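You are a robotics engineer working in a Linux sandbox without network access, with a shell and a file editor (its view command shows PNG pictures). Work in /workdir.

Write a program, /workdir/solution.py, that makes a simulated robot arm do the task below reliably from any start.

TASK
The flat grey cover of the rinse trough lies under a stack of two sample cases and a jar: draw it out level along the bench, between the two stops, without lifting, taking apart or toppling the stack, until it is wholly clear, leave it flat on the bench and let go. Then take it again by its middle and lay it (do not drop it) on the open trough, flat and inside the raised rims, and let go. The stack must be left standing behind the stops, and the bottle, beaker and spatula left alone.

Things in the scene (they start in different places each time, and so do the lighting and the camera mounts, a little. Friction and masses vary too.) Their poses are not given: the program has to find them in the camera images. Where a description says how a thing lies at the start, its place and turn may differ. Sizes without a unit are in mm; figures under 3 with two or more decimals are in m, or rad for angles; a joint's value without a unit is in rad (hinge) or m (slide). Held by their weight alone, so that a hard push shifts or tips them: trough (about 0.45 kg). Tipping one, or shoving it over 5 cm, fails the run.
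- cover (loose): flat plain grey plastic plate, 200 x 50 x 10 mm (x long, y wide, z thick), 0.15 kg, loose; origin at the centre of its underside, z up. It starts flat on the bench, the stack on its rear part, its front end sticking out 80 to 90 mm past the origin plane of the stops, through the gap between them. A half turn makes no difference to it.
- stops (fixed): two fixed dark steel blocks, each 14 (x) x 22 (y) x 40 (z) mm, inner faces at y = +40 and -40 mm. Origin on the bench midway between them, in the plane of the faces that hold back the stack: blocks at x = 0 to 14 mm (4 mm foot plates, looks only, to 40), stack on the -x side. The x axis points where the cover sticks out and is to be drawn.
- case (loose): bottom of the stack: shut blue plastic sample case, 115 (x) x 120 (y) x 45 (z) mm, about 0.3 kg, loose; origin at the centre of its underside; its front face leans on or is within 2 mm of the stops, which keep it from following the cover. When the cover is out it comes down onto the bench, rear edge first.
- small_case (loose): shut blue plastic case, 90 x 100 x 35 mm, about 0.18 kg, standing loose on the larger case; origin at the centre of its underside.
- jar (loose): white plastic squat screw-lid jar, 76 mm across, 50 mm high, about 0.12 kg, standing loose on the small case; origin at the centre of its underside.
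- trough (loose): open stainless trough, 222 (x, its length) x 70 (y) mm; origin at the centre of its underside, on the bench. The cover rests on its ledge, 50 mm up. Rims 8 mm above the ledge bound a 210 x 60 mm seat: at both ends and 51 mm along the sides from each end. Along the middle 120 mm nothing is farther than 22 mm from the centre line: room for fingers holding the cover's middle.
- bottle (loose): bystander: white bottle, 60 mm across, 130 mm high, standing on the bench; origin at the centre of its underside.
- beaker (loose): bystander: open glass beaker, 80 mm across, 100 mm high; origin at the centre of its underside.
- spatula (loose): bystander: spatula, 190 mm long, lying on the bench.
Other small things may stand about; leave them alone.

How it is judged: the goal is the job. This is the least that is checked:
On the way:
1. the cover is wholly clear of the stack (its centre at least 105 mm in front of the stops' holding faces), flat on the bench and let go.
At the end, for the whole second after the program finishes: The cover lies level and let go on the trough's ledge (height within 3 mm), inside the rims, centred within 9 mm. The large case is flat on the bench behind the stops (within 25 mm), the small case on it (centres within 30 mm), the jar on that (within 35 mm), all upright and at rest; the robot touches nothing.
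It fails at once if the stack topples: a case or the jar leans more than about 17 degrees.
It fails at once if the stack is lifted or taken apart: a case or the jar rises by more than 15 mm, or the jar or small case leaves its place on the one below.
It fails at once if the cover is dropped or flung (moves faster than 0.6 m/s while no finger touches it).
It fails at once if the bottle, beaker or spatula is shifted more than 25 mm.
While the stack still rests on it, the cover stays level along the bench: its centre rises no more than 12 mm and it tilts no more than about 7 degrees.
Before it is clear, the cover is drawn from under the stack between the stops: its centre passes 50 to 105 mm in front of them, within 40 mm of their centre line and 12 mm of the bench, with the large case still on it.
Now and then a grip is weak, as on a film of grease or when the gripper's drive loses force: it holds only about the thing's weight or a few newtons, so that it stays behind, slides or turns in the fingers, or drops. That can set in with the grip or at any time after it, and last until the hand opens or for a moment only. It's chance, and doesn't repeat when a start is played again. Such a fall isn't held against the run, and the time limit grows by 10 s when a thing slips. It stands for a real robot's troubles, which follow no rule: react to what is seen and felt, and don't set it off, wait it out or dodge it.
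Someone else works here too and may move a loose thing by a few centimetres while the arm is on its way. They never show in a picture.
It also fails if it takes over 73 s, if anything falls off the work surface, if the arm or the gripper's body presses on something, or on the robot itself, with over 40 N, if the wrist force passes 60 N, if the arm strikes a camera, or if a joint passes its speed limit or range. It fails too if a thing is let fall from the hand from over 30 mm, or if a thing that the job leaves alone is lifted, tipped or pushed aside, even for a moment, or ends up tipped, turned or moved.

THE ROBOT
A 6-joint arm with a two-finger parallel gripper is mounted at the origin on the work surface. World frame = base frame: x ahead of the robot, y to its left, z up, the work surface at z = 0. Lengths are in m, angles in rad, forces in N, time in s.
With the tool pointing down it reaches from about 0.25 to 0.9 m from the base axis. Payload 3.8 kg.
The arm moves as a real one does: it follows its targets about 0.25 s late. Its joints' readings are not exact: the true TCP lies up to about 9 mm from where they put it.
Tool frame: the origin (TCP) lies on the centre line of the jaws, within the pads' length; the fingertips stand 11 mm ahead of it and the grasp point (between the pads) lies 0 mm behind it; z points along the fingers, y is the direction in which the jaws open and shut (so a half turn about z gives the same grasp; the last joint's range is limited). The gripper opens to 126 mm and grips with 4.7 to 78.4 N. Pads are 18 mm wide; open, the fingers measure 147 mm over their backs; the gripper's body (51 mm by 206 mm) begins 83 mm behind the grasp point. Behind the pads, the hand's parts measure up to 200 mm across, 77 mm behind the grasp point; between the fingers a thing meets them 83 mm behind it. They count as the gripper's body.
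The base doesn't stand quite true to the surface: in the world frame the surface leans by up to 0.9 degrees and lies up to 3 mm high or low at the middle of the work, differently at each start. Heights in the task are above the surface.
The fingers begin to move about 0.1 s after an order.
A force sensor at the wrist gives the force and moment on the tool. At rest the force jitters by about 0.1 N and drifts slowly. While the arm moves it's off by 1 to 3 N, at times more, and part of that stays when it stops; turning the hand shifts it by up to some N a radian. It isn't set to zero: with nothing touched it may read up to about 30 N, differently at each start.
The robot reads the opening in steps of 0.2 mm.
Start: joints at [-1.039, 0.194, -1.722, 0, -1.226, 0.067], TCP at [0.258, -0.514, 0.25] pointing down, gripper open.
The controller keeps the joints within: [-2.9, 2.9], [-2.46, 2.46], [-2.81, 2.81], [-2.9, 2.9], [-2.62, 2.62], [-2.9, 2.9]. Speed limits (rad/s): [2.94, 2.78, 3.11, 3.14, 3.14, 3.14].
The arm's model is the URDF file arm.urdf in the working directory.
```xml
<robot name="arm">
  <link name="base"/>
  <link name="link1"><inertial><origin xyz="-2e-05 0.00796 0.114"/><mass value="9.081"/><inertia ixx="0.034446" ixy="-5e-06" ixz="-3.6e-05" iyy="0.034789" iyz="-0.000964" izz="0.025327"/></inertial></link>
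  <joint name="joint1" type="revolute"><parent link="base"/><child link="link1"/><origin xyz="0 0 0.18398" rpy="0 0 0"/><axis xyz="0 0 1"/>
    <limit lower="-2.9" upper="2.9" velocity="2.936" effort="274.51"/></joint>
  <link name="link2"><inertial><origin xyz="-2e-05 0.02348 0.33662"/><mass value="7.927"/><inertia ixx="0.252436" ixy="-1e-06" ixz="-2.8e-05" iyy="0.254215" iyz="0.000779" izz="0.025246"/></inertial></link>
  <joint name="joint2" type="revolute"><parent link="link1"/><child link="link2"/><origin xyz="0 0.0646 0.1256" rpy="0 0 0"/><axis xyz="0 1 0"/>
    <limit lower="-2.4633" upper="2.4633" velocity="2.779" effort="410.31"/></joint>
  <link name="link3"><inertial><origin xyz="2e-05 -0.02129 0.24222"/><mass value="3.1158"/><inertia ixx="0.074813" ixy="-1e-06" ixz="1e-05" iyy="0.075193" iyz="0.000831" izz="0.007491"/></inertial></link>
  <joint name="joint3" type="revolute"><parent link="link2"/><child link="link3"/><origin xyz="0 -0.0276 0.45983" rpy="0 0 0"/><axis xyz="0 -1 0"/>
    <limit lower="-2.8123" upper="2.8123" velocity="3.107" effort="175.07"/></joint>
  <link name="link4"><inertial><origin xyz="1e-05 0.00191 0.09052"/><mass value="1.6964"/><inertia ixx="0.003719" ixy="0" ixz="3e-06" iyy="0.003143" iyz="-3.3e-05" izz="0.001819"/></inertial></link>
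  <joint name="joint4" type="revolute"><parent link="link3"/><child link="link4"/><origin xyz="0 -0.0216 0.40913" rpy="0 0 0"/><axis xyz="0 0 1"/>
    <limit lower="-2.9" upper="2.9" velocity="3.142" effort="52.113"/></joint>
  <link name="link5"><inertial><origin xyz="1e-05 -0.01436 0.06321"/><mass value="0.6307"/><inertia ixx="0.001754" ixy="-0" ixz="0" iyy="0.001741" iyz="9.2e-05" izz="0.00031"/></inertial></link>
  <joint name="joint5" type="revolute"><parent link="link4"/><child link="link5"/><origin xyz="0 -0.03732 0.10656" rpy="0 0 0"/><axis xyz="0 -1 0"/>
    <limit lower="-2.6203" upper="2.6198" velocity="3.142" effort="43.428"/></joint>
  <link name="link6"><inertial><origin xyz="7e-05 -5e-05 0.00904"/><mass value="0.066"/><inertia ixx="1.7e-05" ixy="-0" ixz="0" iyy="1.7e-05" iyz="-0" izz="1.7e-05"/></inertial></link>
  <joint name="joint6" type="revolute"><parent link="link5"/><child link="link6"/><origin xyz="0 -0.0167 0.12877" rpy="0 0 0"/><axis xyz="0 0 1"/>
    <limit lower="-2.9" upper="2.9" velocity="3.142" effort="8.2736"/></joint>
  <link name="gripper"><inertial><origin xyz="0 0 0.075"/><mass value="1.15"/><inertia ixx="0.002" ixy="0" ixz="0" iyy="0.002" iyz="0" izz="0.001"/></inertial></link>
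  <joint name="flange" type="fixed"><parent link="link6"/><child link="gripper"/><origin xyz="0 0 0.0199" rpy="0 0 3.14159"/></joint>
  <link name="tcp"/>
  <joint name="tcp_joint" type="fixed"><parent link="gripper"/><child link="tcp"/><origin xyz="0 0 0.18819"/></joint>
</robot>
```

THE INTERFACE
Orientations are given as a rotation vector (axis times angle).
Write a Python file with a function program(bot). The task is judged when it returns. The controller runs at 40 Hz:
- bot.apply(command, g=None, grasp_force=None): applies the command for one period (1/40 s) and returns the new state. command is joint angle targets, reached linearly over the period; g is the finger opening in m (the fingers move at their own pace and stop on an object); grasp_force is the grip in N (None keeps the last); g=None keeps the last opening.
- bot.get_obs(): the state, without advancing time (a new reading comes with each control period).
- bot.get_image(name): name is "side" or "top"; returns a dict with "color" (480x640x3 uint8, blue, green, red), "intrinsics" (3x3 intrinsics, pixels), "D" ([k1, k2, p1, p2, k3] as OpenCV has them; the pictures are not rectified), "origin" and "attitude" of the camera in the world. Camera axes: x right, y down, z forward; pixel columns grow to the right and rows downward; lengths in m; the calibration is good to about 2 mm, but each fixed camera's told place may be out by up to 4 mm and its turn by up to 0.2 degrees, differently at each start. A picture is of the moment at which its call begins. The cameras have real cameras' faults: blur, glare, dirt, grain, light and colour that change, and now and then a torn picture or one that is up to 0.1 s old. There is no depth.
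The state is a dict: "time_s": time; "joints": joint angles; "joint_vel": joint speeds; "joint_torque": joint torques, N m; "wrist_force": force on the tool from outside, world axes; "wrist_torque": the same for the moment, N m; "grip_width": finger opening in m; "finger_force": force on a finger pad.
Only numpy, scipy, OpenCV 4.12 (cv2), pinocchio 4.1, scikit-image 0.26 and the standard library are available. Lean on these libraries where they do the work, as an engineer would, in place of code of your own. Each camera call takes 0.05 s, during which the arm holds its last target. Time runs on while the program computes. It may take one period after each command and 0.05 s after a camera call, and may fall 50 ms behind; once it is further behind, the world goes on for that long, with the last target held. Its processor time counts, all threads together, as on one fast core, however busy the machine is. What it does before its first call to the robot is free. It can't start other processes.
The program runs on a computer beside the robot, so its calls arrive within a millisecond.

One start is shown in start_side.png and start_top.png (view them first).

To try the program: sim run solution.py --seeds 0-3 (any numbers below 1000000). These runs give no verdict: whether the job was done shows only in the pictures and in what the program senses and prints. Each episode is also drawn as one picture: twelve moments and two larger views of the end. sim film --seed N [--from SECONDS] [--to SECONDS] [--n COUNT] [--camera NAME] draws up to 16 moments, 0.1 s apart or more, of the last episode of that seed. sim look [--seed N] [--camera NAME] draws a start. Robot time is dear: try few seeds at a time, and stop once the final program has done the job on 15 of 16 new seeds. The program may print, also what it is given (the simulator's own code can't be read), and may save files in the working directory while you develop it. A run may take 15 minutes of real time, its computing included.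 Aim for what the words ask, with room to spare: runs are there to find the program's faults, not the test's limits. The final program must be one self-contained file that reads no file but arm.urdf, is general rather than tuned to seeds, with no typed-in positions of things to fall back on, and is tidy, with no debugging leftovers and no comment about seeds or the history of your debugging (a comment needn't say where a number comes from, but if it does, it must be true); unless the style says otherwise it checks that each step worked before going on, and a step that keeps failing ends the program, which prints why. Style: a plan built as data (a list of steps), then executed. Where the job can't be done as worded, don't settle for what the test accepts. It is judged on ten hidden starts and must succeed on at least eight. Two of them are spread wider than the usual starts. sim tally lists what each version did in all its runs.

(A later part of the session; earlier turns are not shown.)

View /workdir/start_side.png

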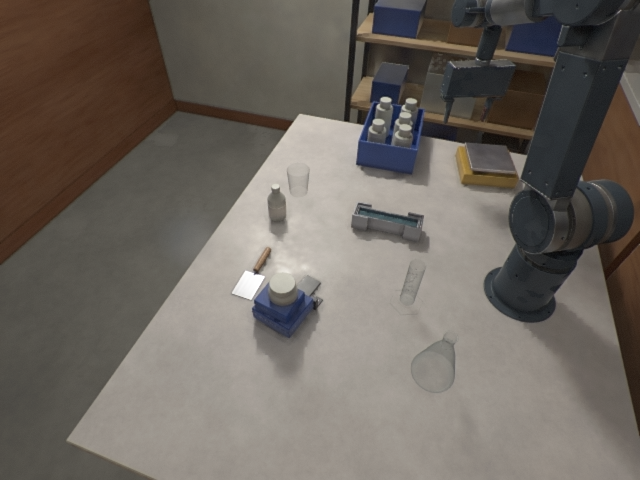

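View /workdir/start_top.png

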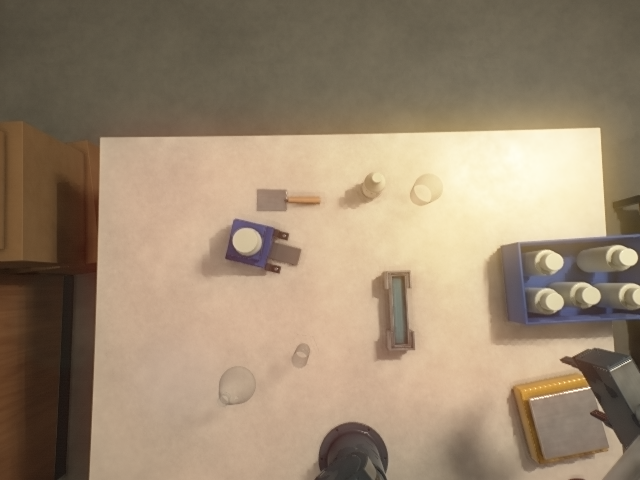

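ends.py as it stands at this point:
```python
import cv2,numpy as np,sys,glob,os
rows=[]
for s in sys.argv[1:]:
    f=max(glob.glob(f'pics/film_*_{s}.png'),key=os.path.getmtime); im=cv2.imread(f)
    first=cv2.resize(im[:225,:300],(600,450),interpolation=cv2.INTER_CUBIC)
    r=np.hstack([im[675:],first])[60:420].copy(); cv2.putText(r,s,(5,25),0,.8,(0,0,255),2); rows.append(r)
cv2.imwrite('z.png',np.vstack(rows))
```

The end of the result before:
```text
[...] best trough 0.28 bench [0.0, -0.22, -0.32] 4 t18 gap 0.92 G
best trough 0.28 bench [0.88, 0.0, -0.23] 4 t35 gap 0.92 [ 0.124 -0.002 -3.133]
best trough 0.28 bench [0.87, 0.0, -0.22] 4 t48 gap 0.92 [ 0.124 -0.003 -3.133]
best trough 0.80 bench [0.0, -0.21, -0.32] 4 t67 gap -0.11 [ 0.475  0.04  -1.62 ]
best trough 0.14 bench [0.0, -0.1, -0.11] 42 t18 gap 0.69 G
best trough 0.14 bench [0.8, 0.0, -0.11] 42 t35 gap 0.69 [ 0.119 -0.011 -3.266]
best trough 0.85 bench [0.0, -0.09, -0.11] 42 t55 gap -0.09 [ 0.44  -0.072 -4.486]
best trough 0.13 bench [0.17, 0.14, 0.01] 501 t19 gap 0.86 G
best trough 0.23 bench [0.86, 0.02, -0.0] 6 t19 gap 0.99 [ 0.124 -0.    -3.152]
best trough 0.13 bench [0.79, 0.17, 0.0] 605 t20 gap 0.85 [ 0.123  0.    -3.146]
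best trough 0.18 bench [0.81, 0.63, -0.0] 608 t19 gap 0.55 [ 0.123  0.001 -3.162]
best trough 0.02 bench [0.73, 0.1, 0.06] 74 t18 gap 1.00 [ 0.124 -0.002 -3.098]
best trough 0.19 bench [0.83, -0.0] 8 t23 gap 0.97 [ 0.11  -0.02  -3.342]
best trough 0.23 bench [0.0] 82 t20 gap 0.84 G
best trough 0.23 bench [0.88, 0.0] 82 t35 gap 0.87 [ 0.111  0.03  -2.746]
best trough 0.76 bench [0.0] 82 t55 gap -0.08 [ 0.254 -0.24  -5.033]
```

```bash
cd /workdir && cat > val.sh <<'E'
#!/bin/bash
sim run solution.py --seeds $1-$2 | tee data/val_$1.txt | grep -v -e ': done' -e printed -e drawn, | sed 's/(forces smoothed.*limit)//'; python3 ends.py $(seq $1 $2)
E
chmod +x val.sh; md5sum solution.py; ./val.sh 700 703
```

View /workdir/z.png

```text
10ac405c1abae3aecade7adaa951a111  solution.py
seed 700: ran (41.32 s, 2.69 s of it while the program computed)
  peaks : {'wrist_N': 24.97, 'joint_speed': 0.71}; upsets: ['trough was moved 31 mm at 2.8 s']
             the next stroke goes to 126 mm and leaves 40 mm of room
             the cover came to rest +0.8 mm from the ledge's expected height
    The cover is on the trough.
seed 701: ran (39.84 s, 2.07 s of it while the program computed)
  peaks : {'wrist_N': 16.86, 'joint_speed': 0.5}; upsets: ['trough was moved 23 mm at 2.5 s']
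             the next stroke goes to 126 mm and leaves 46 mm of room
             the cover came to rest -1.9 mm from the ledge's expected height
    The cover is on the trough.
seed 702: ran (41.57 s, 3.04 s of it while the program computed)
  peaks : {'wrist_N': 23.54, 'joint_speed': 0.59}
             the next stroke goes to 126 mm and leaves 36 mm of room
             the cover came to rest +2.9 mm from the ledge's expected height
    The cover is on the trough.
seed 703: ran (41.83 s, 2.4 s of it while the program computed)
  peaks : {'wrist_N': 19.09, 'joint_speed': 0.66}
             the next stroke goes to 126 mm and leaves 36 mm of room
             the cover came to rest +1.8 mm from the ledge's expected height
    The cover is on the trough.
4 run
```

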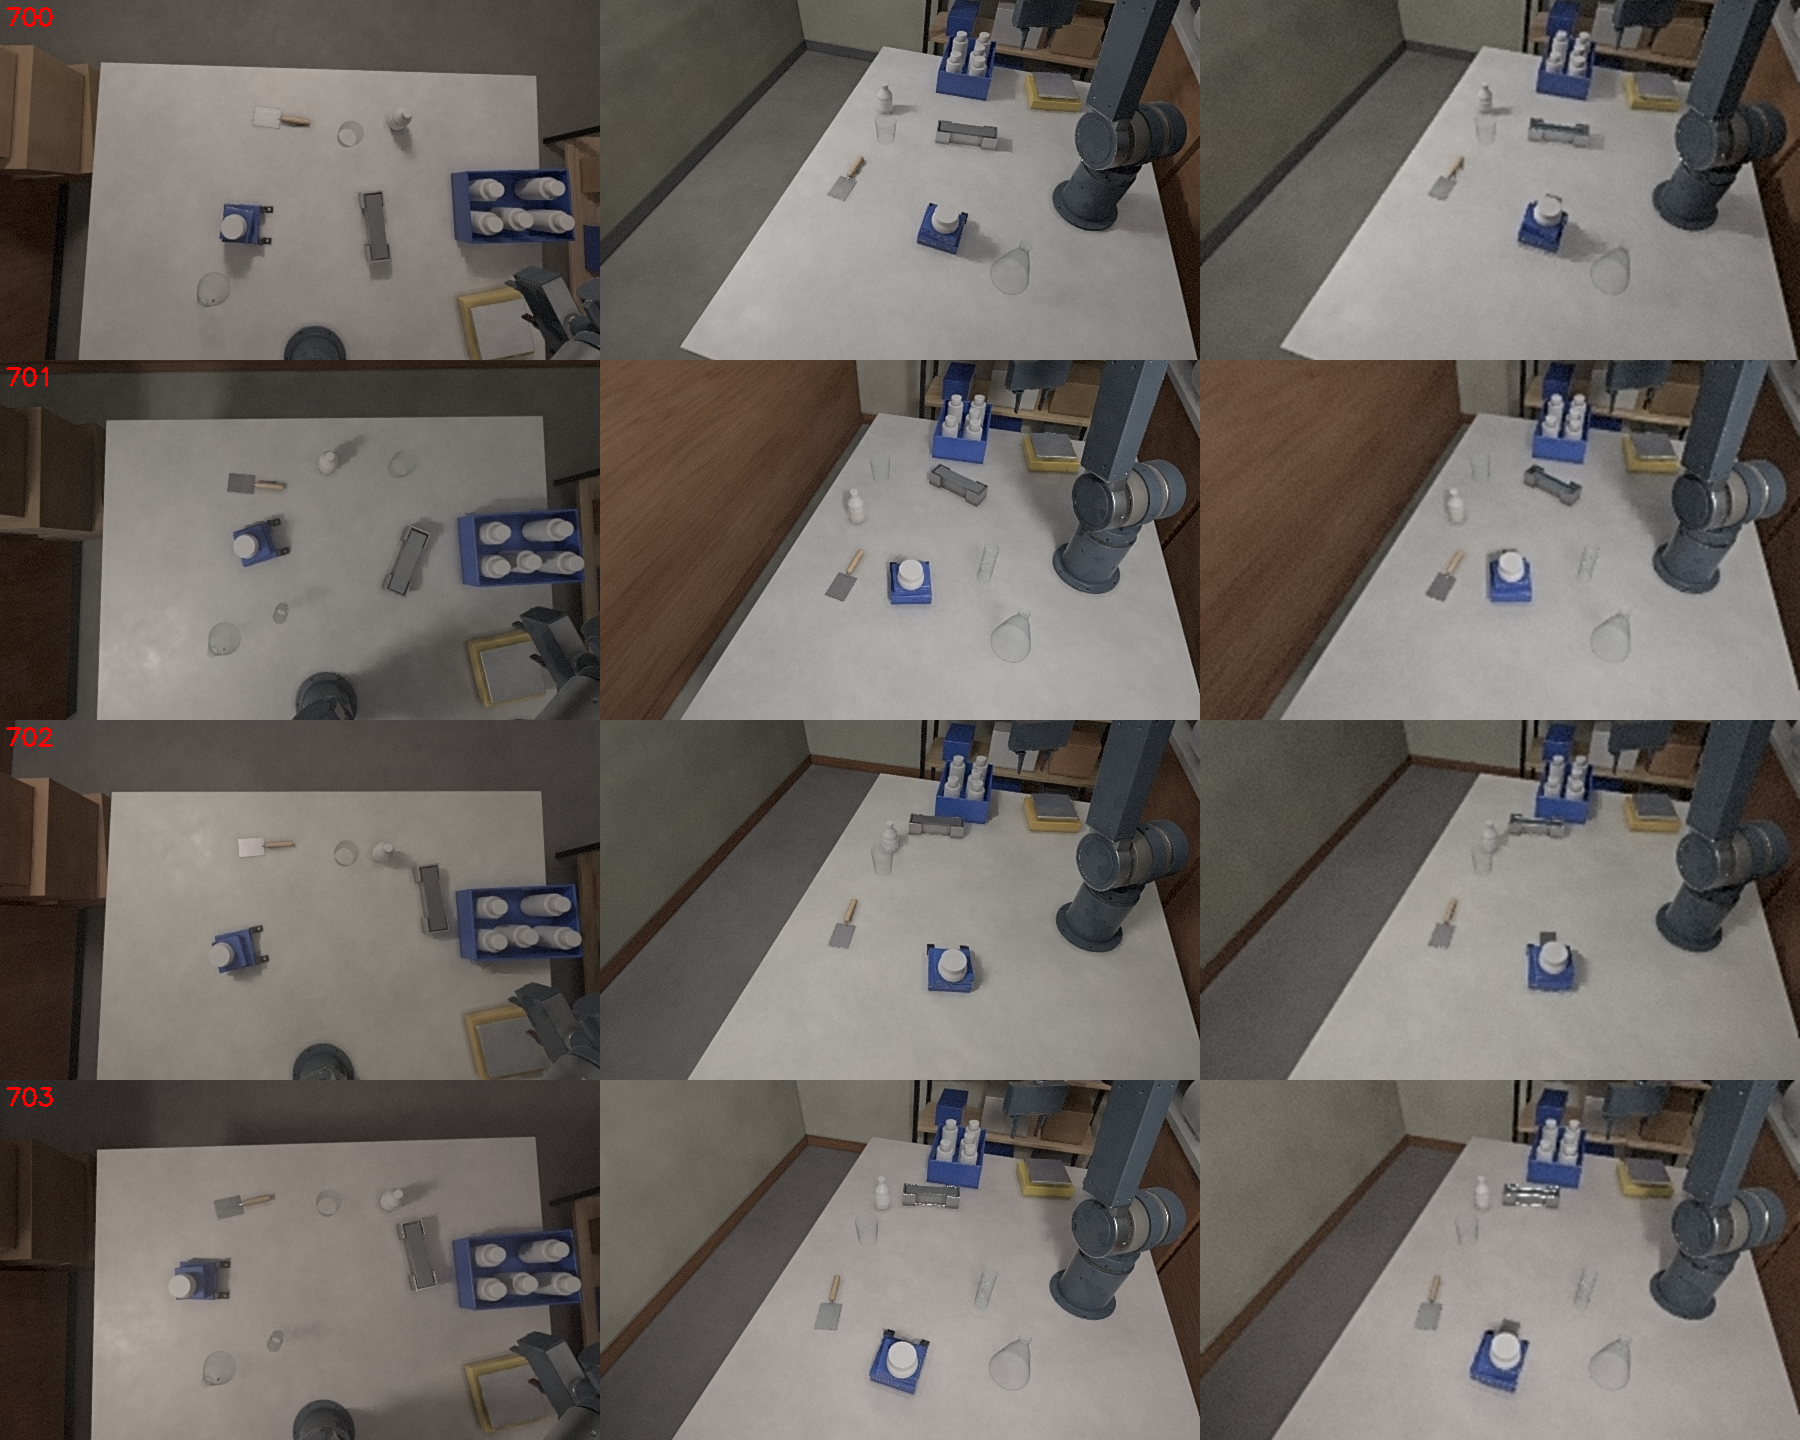

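```bash
cd /workdir && ./val.sh 704 707
```

View /workdir/z.png

```text
seed 704: ran (42.41 s, 3.03 s of it while the program computed)
  peaks : {'wrist_N': 16.92, 'joint_speed': 0.62}; upsets: ['trough was moved 15 mm at 2.9 s']
             the next stroke goes to 126 mm and leaves 38 mm of room
             the cover came to rest -0.7 mm from the ledge's expected height
    The cover is on the trough.
seed 705: ran (52.52 s, 3.74 s of it while the program computed)
  peaks : {'wrist_N': 21.4, 'joint_speed': 0.68}; upsets: ['trough was moved 32 mm at 2.9 s']
             the next stroke goes to 126 mm and leaves 37 mm of room
     27.4 s  carry it: the cover slipped out of the fingers
     31.8 s  check it is seated: the cover is not in its seat
             the cover came to rest +3.4 mm from the ledge's expected height
    The cover is on the trough.
seed 706: ran (40.1 s, 2.75 s of it while the program computed)
  peaks : {'wrist_N': 26.03, 'joint_speed': 0.73}
             the next stroke goes to 126 mm and leaves 40 mm of room
             the cover came to rest +3.2 mm from the ledge's expected height
    The cover is on the trough.
seed 707: ran (41.68 s, 2.83 s of it while the program computed)
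  peaks : {'wrist_N': 18.85, 'joint_speed': 0.76}
             the next stroke goes to 126 mm and leaves 36 mm of room
             the cover came to rest +0.5 mm from the ledge's expected height
    The cover is on the trough.
4 run
```

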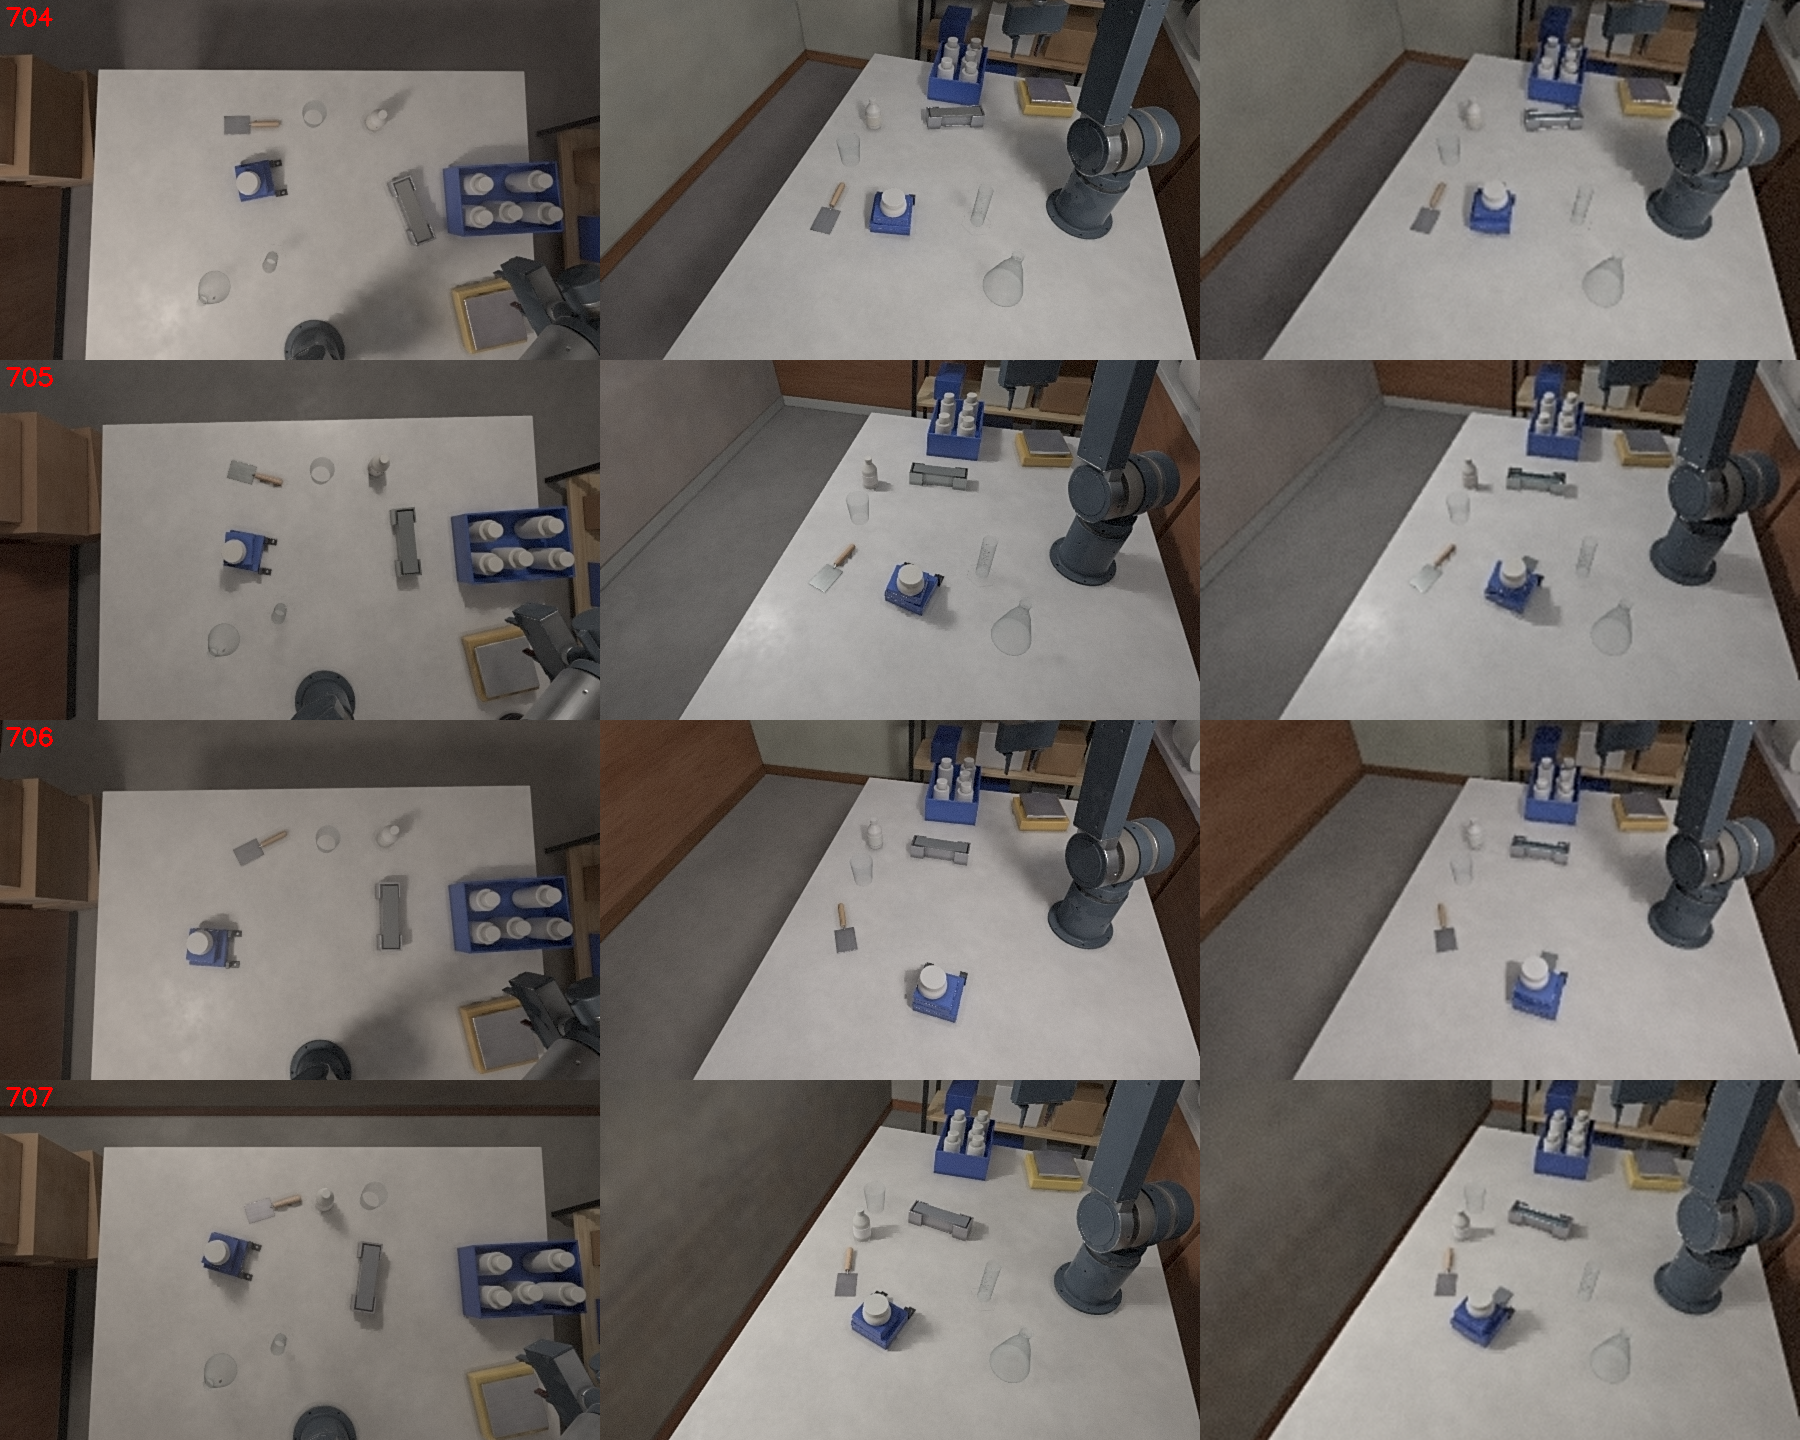

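```bash
cd /workdir && cat > zoom.py <<'E'
import cv2,numpy as np,glob,os,sys
def get(s): return cv2.imread(max(glob.glob(f'pics/film_*_{s}.png'),key=os.path.getmtime))[675+60:]
cols=[]
for a in sys.argv[1:]:
    s,x,y,u,v=map(int,a.split(',')); im=get(s)
    t=cv2.resize(cv2.getRectSubPix(im,(76,96),(x,y)),None,fx=6,fy=6,interpolation=cv2.INTER_CUBIC)
    b=cv2.resize(cv2.getRectSubPix(im,(76,44),(u,v)),None,fx=6,fy=6,interpolation=cv2.INTER_CUBIC)
    cols.append(cv2.normalize(np.vstack([t,b]),None,0,255,cv2.NORM_MINMAX))
cv2.imwrite('z.png',np.hstack(cols))
E
python3 zoom.py 702,431,179,936,106 705,406,181,938,116 706,390,194,940,130 707,368,197,941,140
```

View /workdir/z.png

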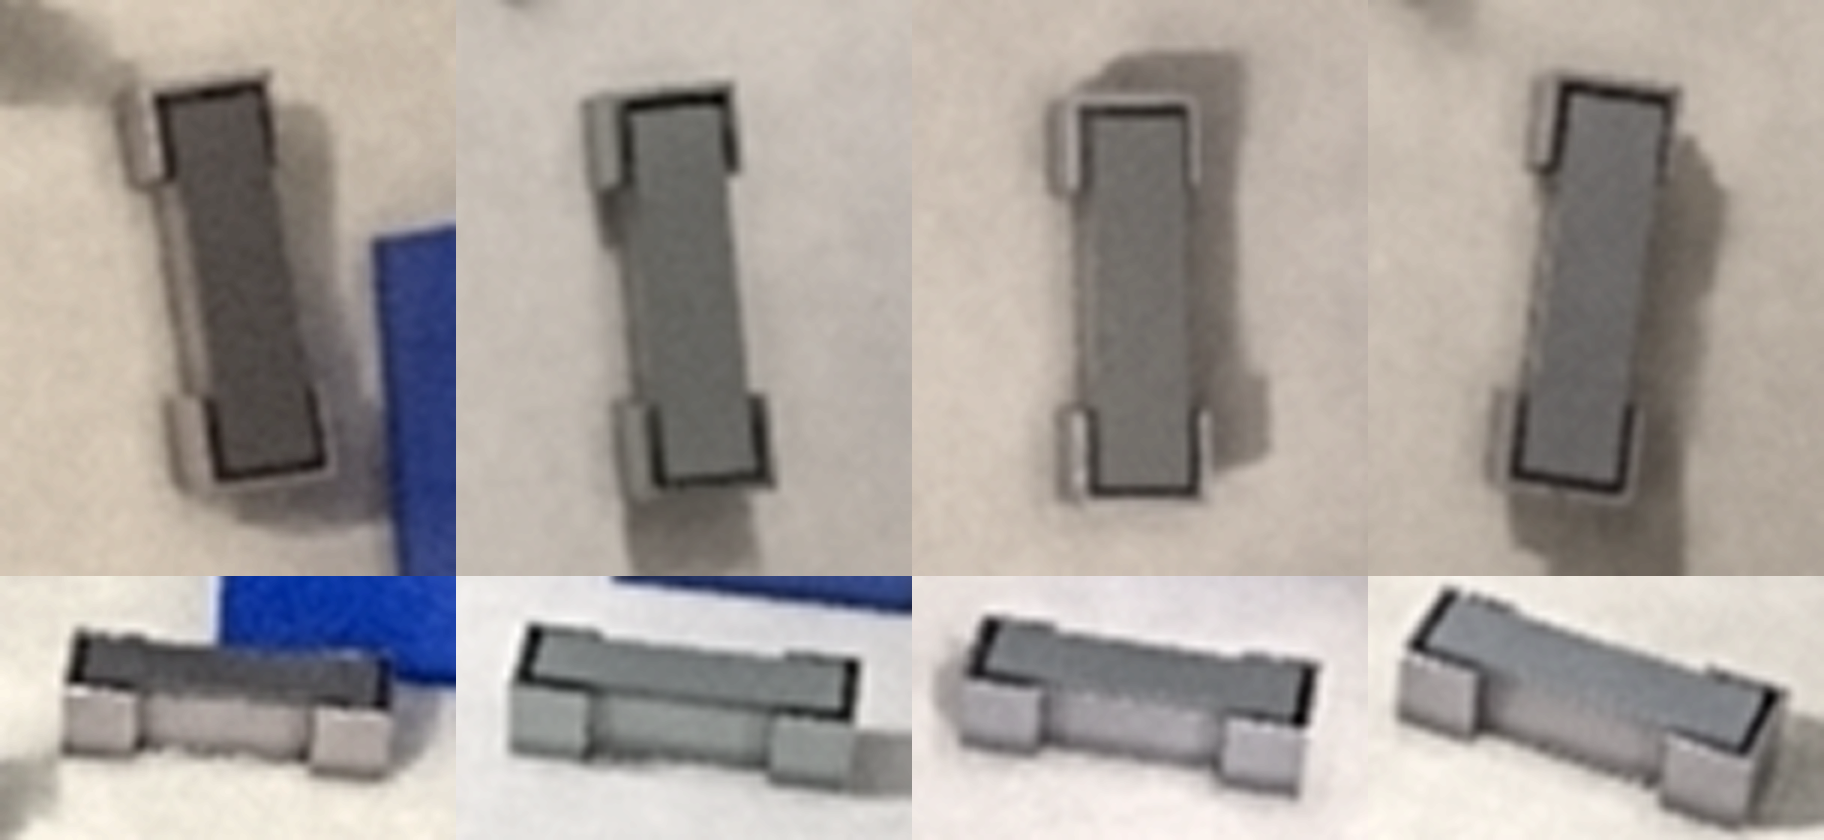

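```bash
cd /workdir && ./val.sh 708 711
```

View /workdir/z.png

```text
seed 708: ran (42.2 s, 3.3 s of it while the program computed)
  peaks : {'wrist_N': 16.24, 'joint_speed': 0.72}
             the next stroke goes to 126 mm and leaves 35 mm of room
             the cover came to rest +1.4 mm from the ledge's expected height
    The cover is on the trough.
seed 709: ran (41.92 s, 3.22 s of it while the program computed)
  peaks : {'wrist_N': 17.1, 'joint_speed': 0.63}; upsets: ['trough was moved 29 mm at 18.7 s']
             the next stroke goes to 126 mm and leaves 40 mm of room
             the cover came to rest +1.2 mm from the ledge's expected height
    The cover is on the trough.
seed 710: ran (42.46 s, 3.98 s of it while the program computed)
  peaks : {'wrist_N': 14.52, 'joint_speed': 0.63}
             the next stroke goes to 126 mm and leaves 19 mm of room
             the cover came to rest -0.1 mm from the ledge's expected height
    The cover is on the trough.
seed 711: ran (42.68 s, 3.27 s of it while the program computed)
  peaks : {'wrist_N': 13.21, 'joint_speed': 0.63}; upsets: ['trough was moved 17 mm at 3.4 s']
             the next stroke goes to 126 mm and leaves 21 mm of room
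             the cover came to rest +0.3 mm from the ledge's expected height
    The cover is on the trough.
4 run
```

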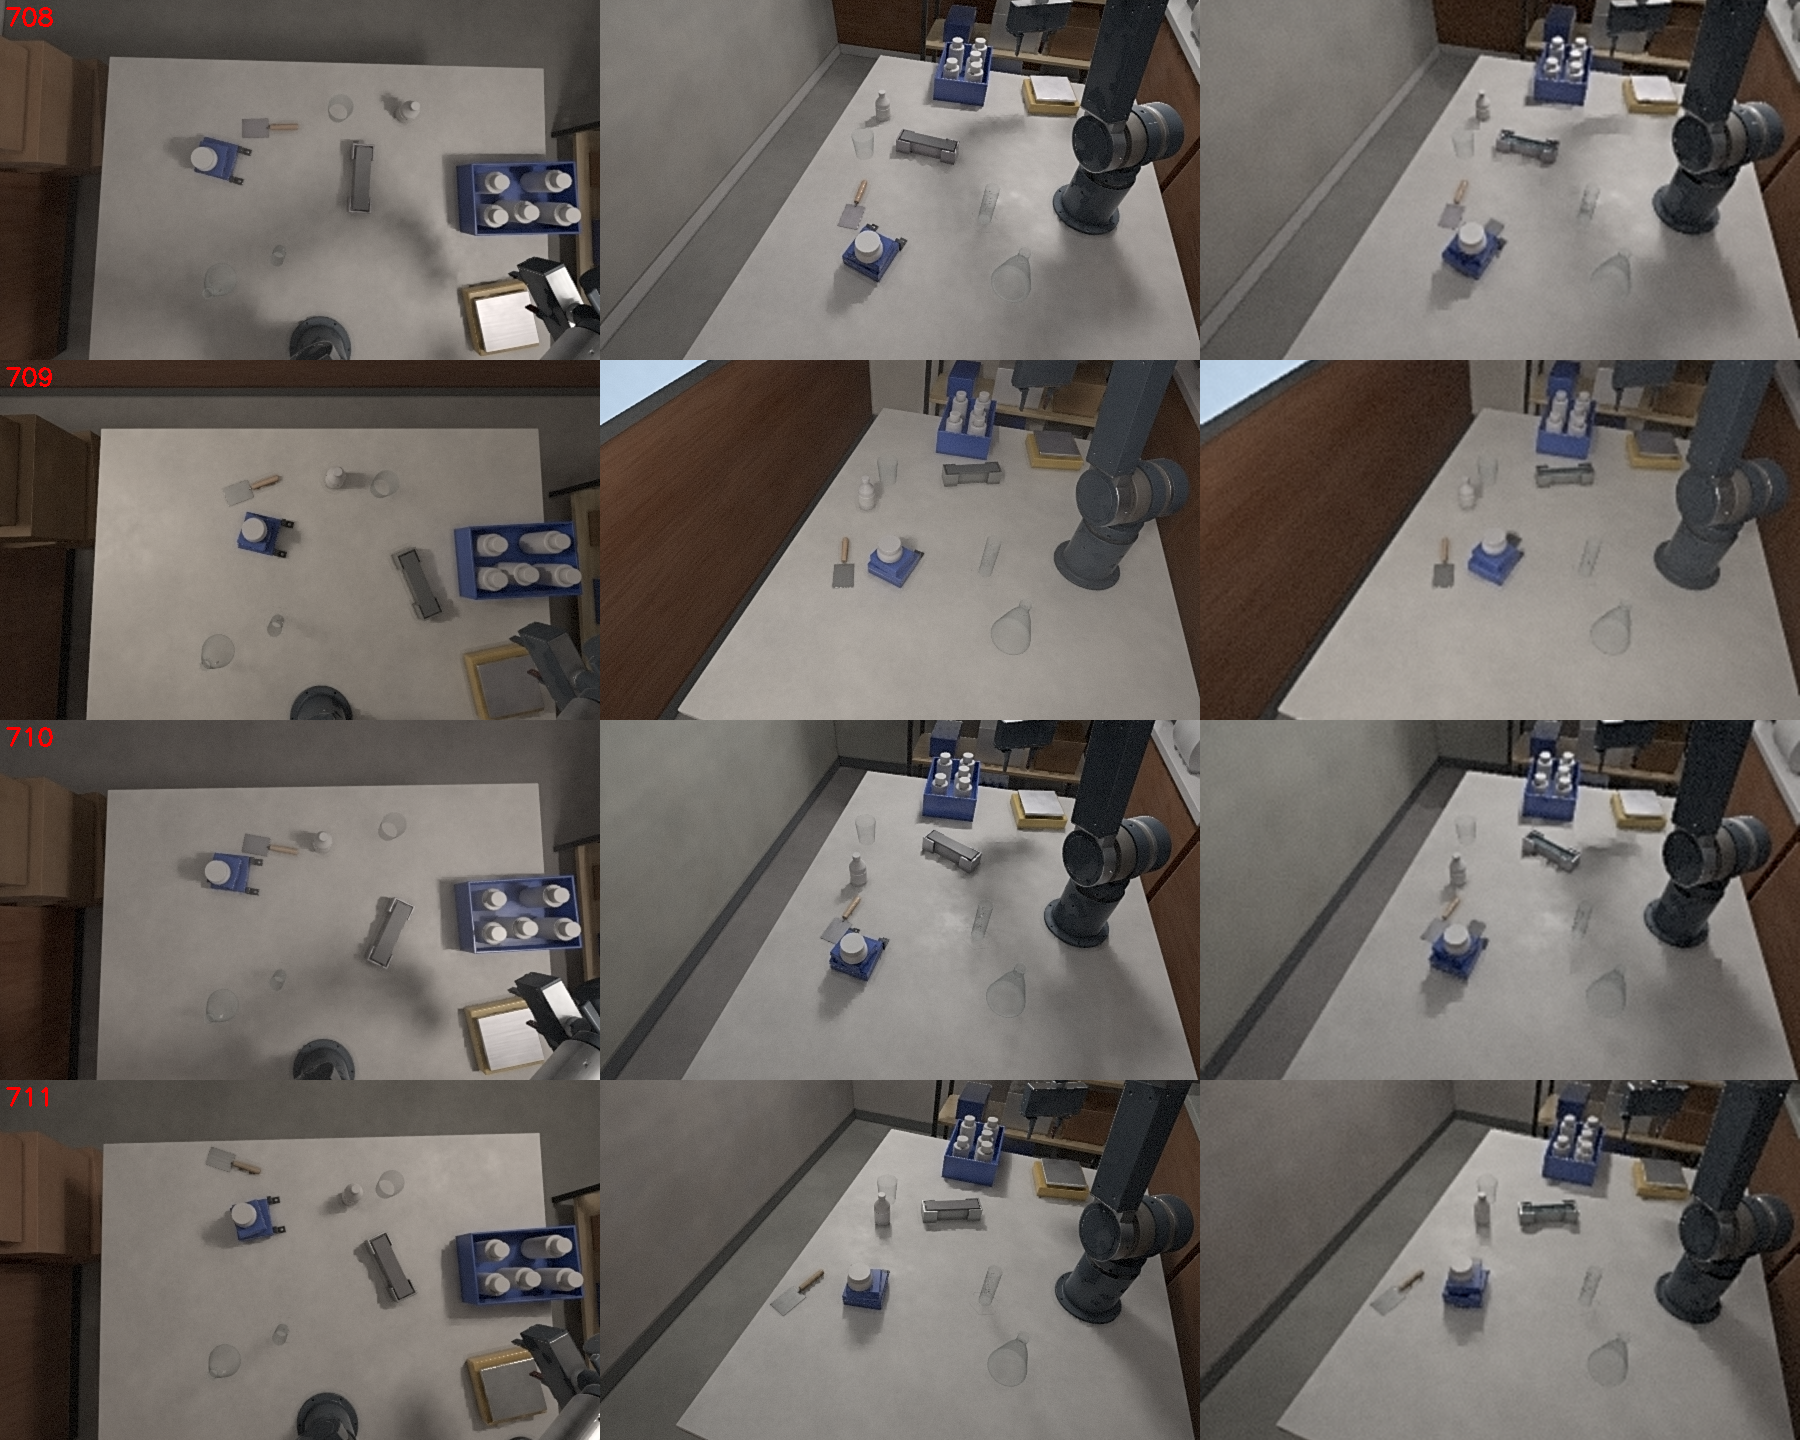

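```bash
cd /workdir && ./val.sh 712 715
```

View /workdir/z.png

```text
seed 712: ran (44.23 s, 4.15 s of it while the program computed)
  peaks : {'wrist_N': 14.28, 'joint_speed': 0.63}; upsets: ['trough was moved 18 mm at 31.5 s']
             the next stroke goes to 126 mm and leaves 21 mm of room
             the cover came to rest -3.0 mm from the ledge's expected height
    The cover is on the trough.
seed 713: ran (56.54 s, 4.79 s of it while the program computed)
  peaks : {'wrist_N': 23.37, 'joint_speed': 0.68}; upsets: ['trough was moved 25 mm at 5.0 s']
             the next stroke goes to 126 mm and leaves 40 mm of room
     16.5 s  draw it out: the cover slipped out of the fingers
     21.5 s  check it is clear: the cover's centre is only -8 mm in front of the stops
             the next stroke goes to 126 mm and leaves 41 mm of room
             the cover came to rest +0.7 mm from the ledge's expected height
    The cover is on the trough.
seed 714: ran (39.68 s, 2.98 s of it while the program computed)
  peaks : {'wrist_N': 18.69, 'joint_speed': 0.64}
             the next stroke goes to 126 mm and leaves 33 mm of room
             the cover came to rest +0.3 mm from the ledge's expected height
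    The cover is on the trough.
seed 715: ran (69.58 s, 5.6 s of it while the program computed)
  peaks : {'wrist_N': 19.45, 'joint_speed': 0.69}; upsets: ['trough was moved 33 mm at 59.0 s']
             the next stroke goes to 126 mm and leaves 30 mm of room
     16.2 s  draw it out: the cover slipped out of the fingers
     21.1 s  check it is clear: the cover's centre is only -18 mm in front of the stops
             the next stroke goes to 126 mm and leaves 32 mm of room
     30.9 s  draw it out: the cover slipped out of the fingers
     35.5 s  check it is clear: the cover's centre is only -18 mm in front of the stops
             the next stroke goes to 126 mm and leaves 32 mm of room
             the cover came to rest +3.6 mm from the ledge's expected height
    The cover is on the trough.
4 run
```

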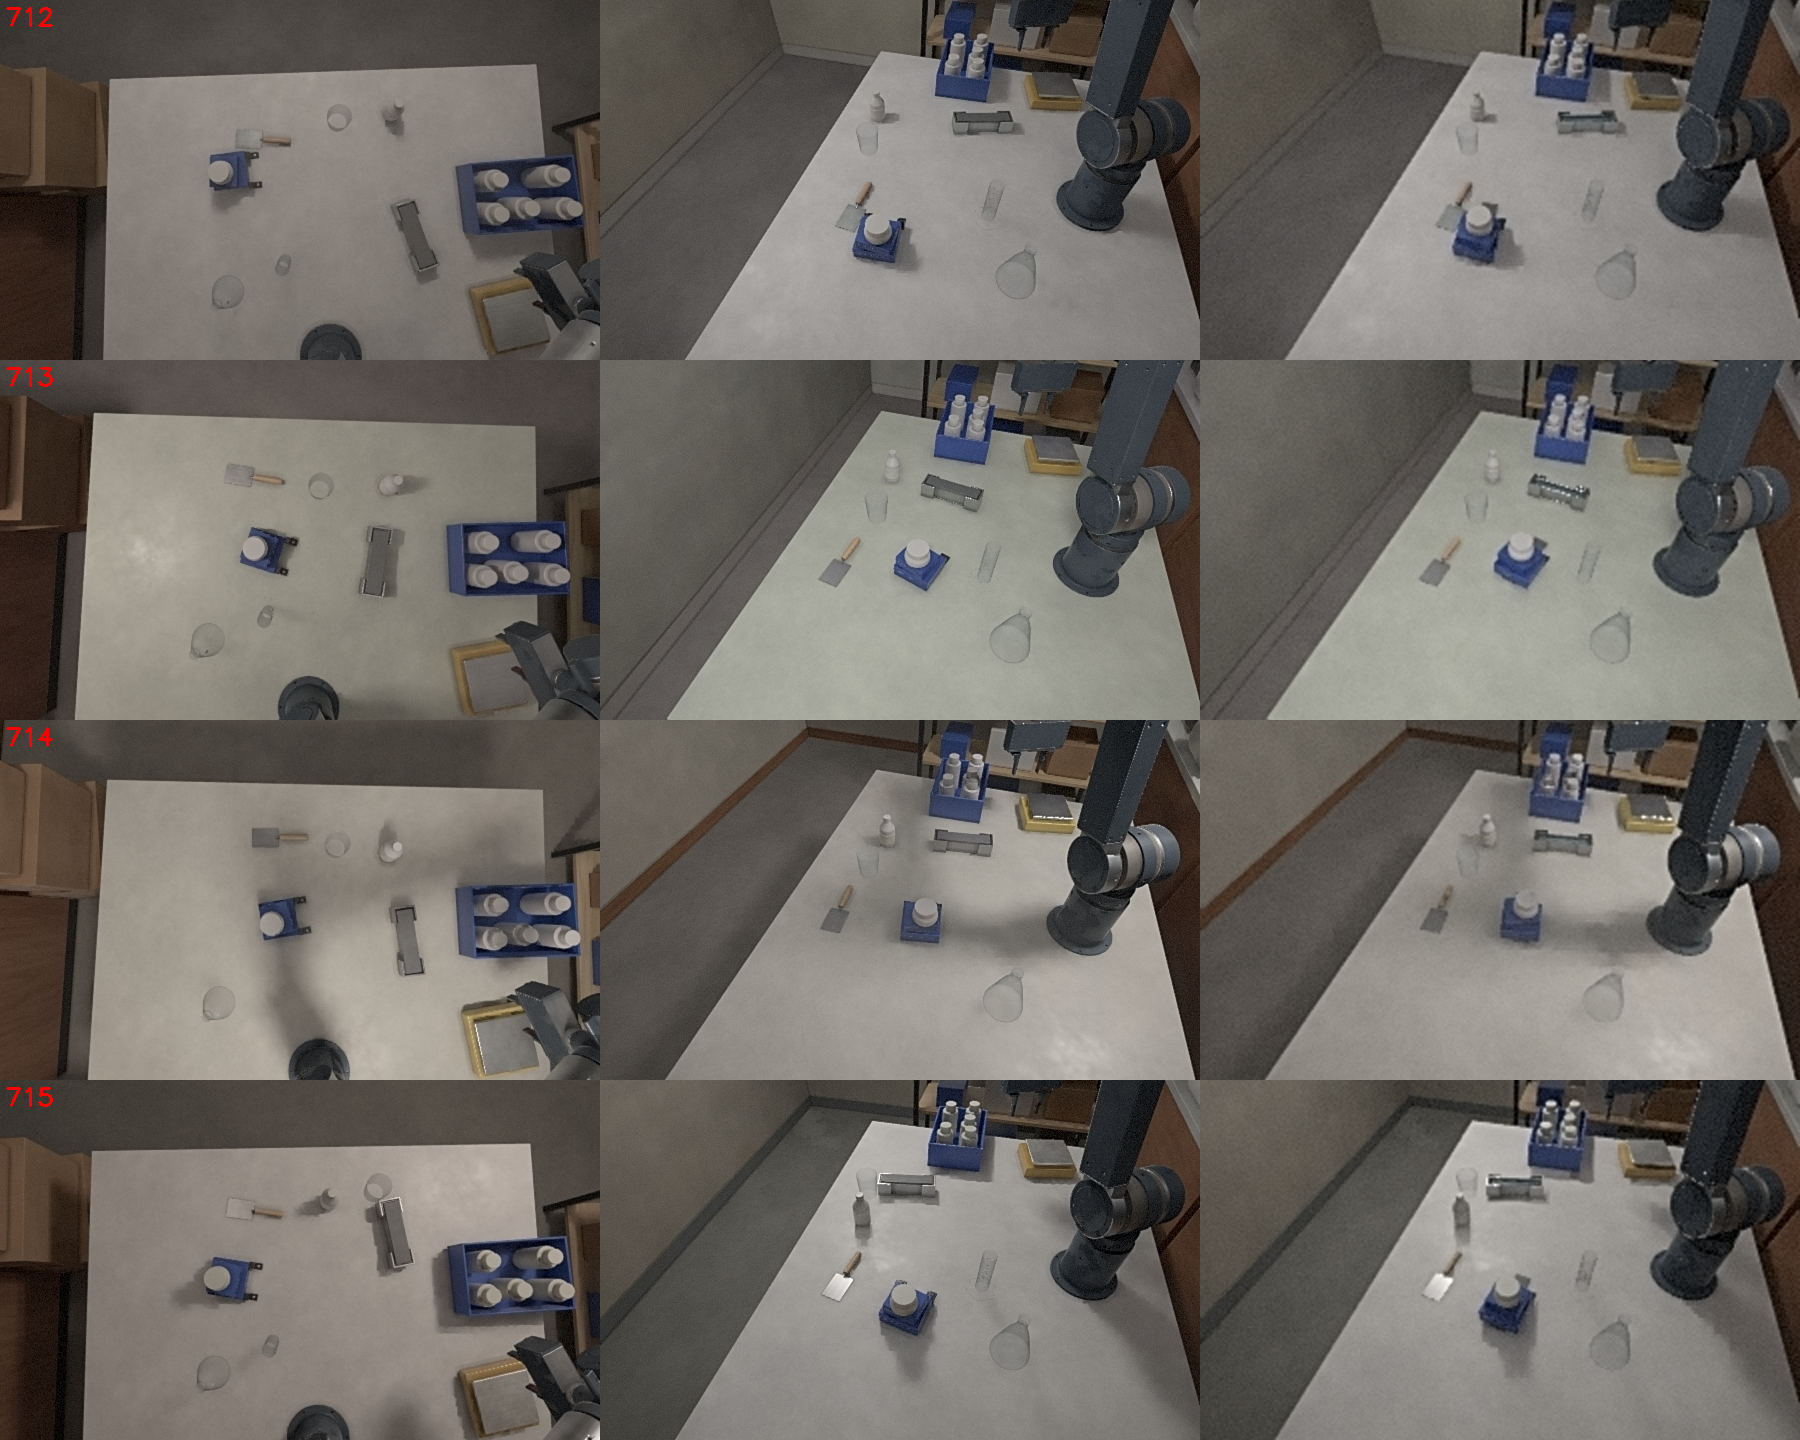

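```bash
cd /workdir && python3 zoom.py 712,416,236,983,122 713,378,201,952,132 714,408,220,963,122 715,397,153,907,105; md5sum solution.py; sim tally | tail -30; grep -n -i -E 'seed|debug|todo|pickle|open\(' solution.py; wc -l solution.py; python3 - <<'E'
import re,ast
s=open('solution.py').read(); t=ast.parse(s)
names={n.name for n in ast.walk(t) if isinstance(n,(ast.FunctionDef,ast.ClassDef))}|{x.id for n in t.body if isinstance(n,ast.Assign) for x in ast.walk(n) if isinstance(x,ast.Name) and isinstance(x.ctx,ast.Store)}
print('unused:',[n for n in names if len(re.findall(r'\b'+n+r'\b',s))<2])
E
```

View /workdir/z.png

```text
10ac405c1abae3aecade7adaa951a111  solution.py
versions 1-30: 44 runs
version 31, dev_12.py: 1 runs, on seeds 12; peak wrist force 26 N, highest fall 1 mm, largest shift of a thing to be left alone 0 mm
version 32, dev_2.py: 1 runs, on seeds 2; peak wrist force 19 N, highest fall 1 mm, largest shift of a thing to be left alone 0 mm
version 33, solution.py: 4 runs, on seeds 500-503; peak wrist force 18 N, highest fall 1 mm, largest shift of a thing to be left alone 0 mm
version 34, dev_501.py: 1 runs, on seeds 501; peak wrist force 11 N, highest fall 0 mm, largest shift of a thing to be left alone 0 mm
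version 35, solution.py: 1 runs, on seeds 501; peak wrist force 12 N, highest fall 1 mm, largest shift of a thing to be left alone 9 mm
version 36, solution.py: 1 runs, on seeds 501; peak wrist force 12 N, highest fall 1 mm, largest shift of a thing to be left alone 0 mm
version 37, dev_501.py: 1 runs, on seeds 501; peak wrist force 12 N, highest fall 0 mm, largest shift of a thing to be left alone 0 mm
version 38, solution.py: 8 runs, on seeds 600-607; peak wrist force 25 N, highest fall 1 mm, largest shift of a thing to be left alone 0 mm
version 39, dev_605.py: 1 runs, on seeds 605; peak wrist force 22 N, highest fall 1 mm, largest shift of a thing to be left alone 0 mm
version 40, solution.py: 4 runs, on seeds 605,608-610; peak wrist force 22 N, highest fall 2 mm, largest shift of a thing to be left alone 0 mm
version 41, dev_608.py: 1 runs, on seeds 608; peak wrist force 20 N, highest fall 1 mm, largest shift of a thing to be left alone 0 mm
version 42, solution.py as it stands: 16 runs, on seeds 700-715; peak wrist force 26 N, highest fall 1 mm, largest shift of a thing to be left alone 0 mm
999 solution.py
unused: ['program']
```

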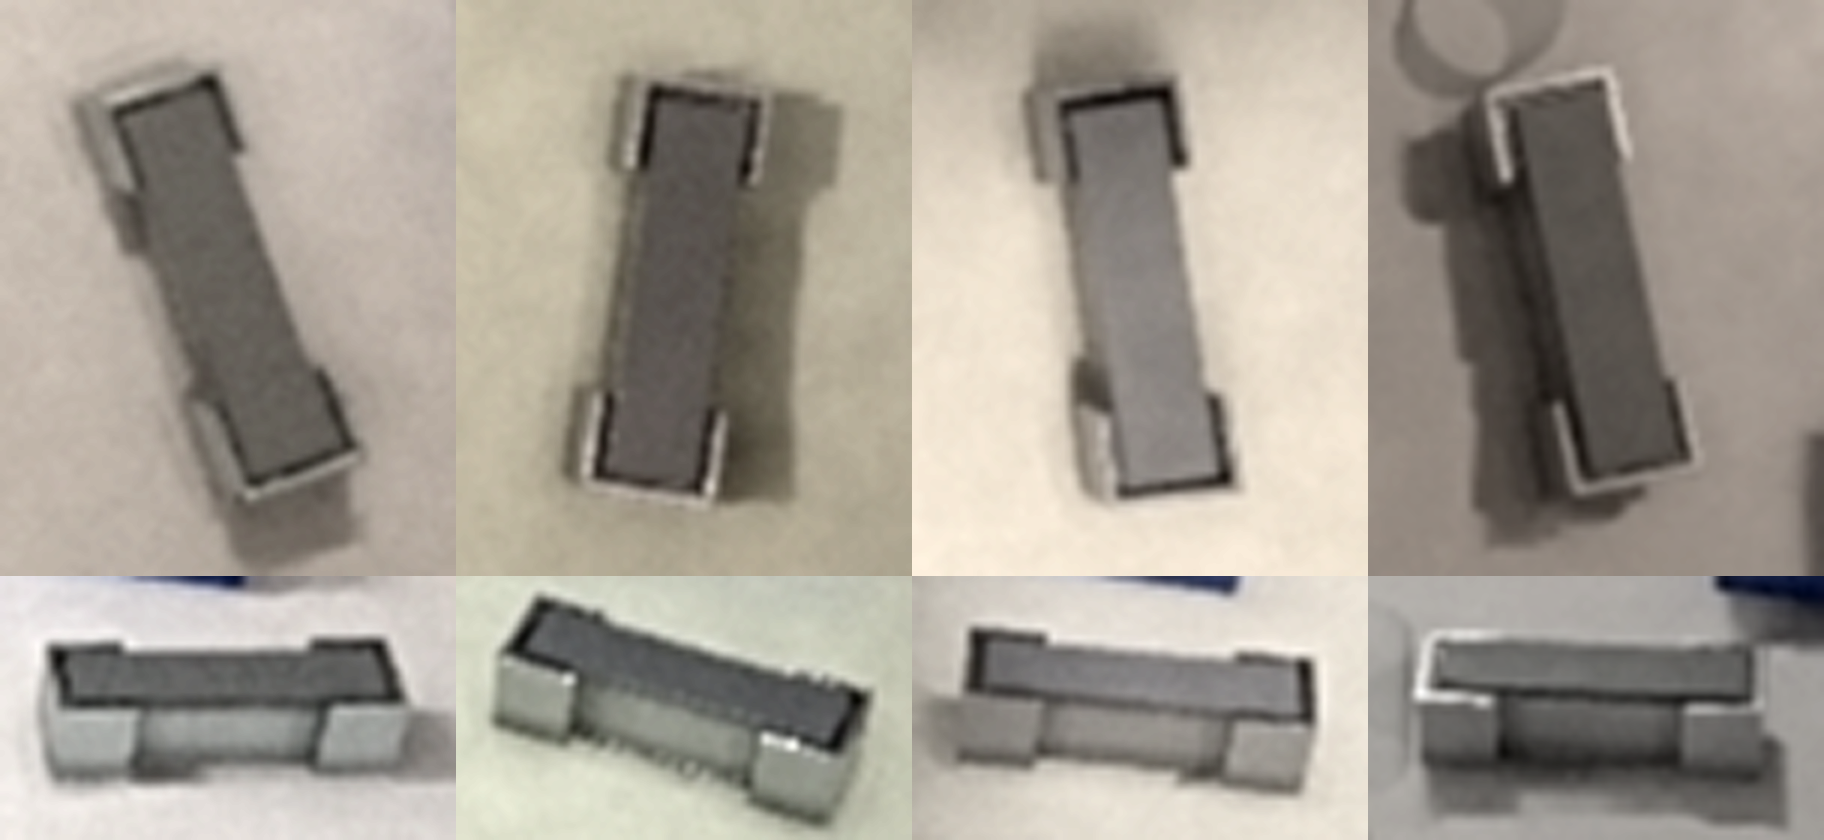

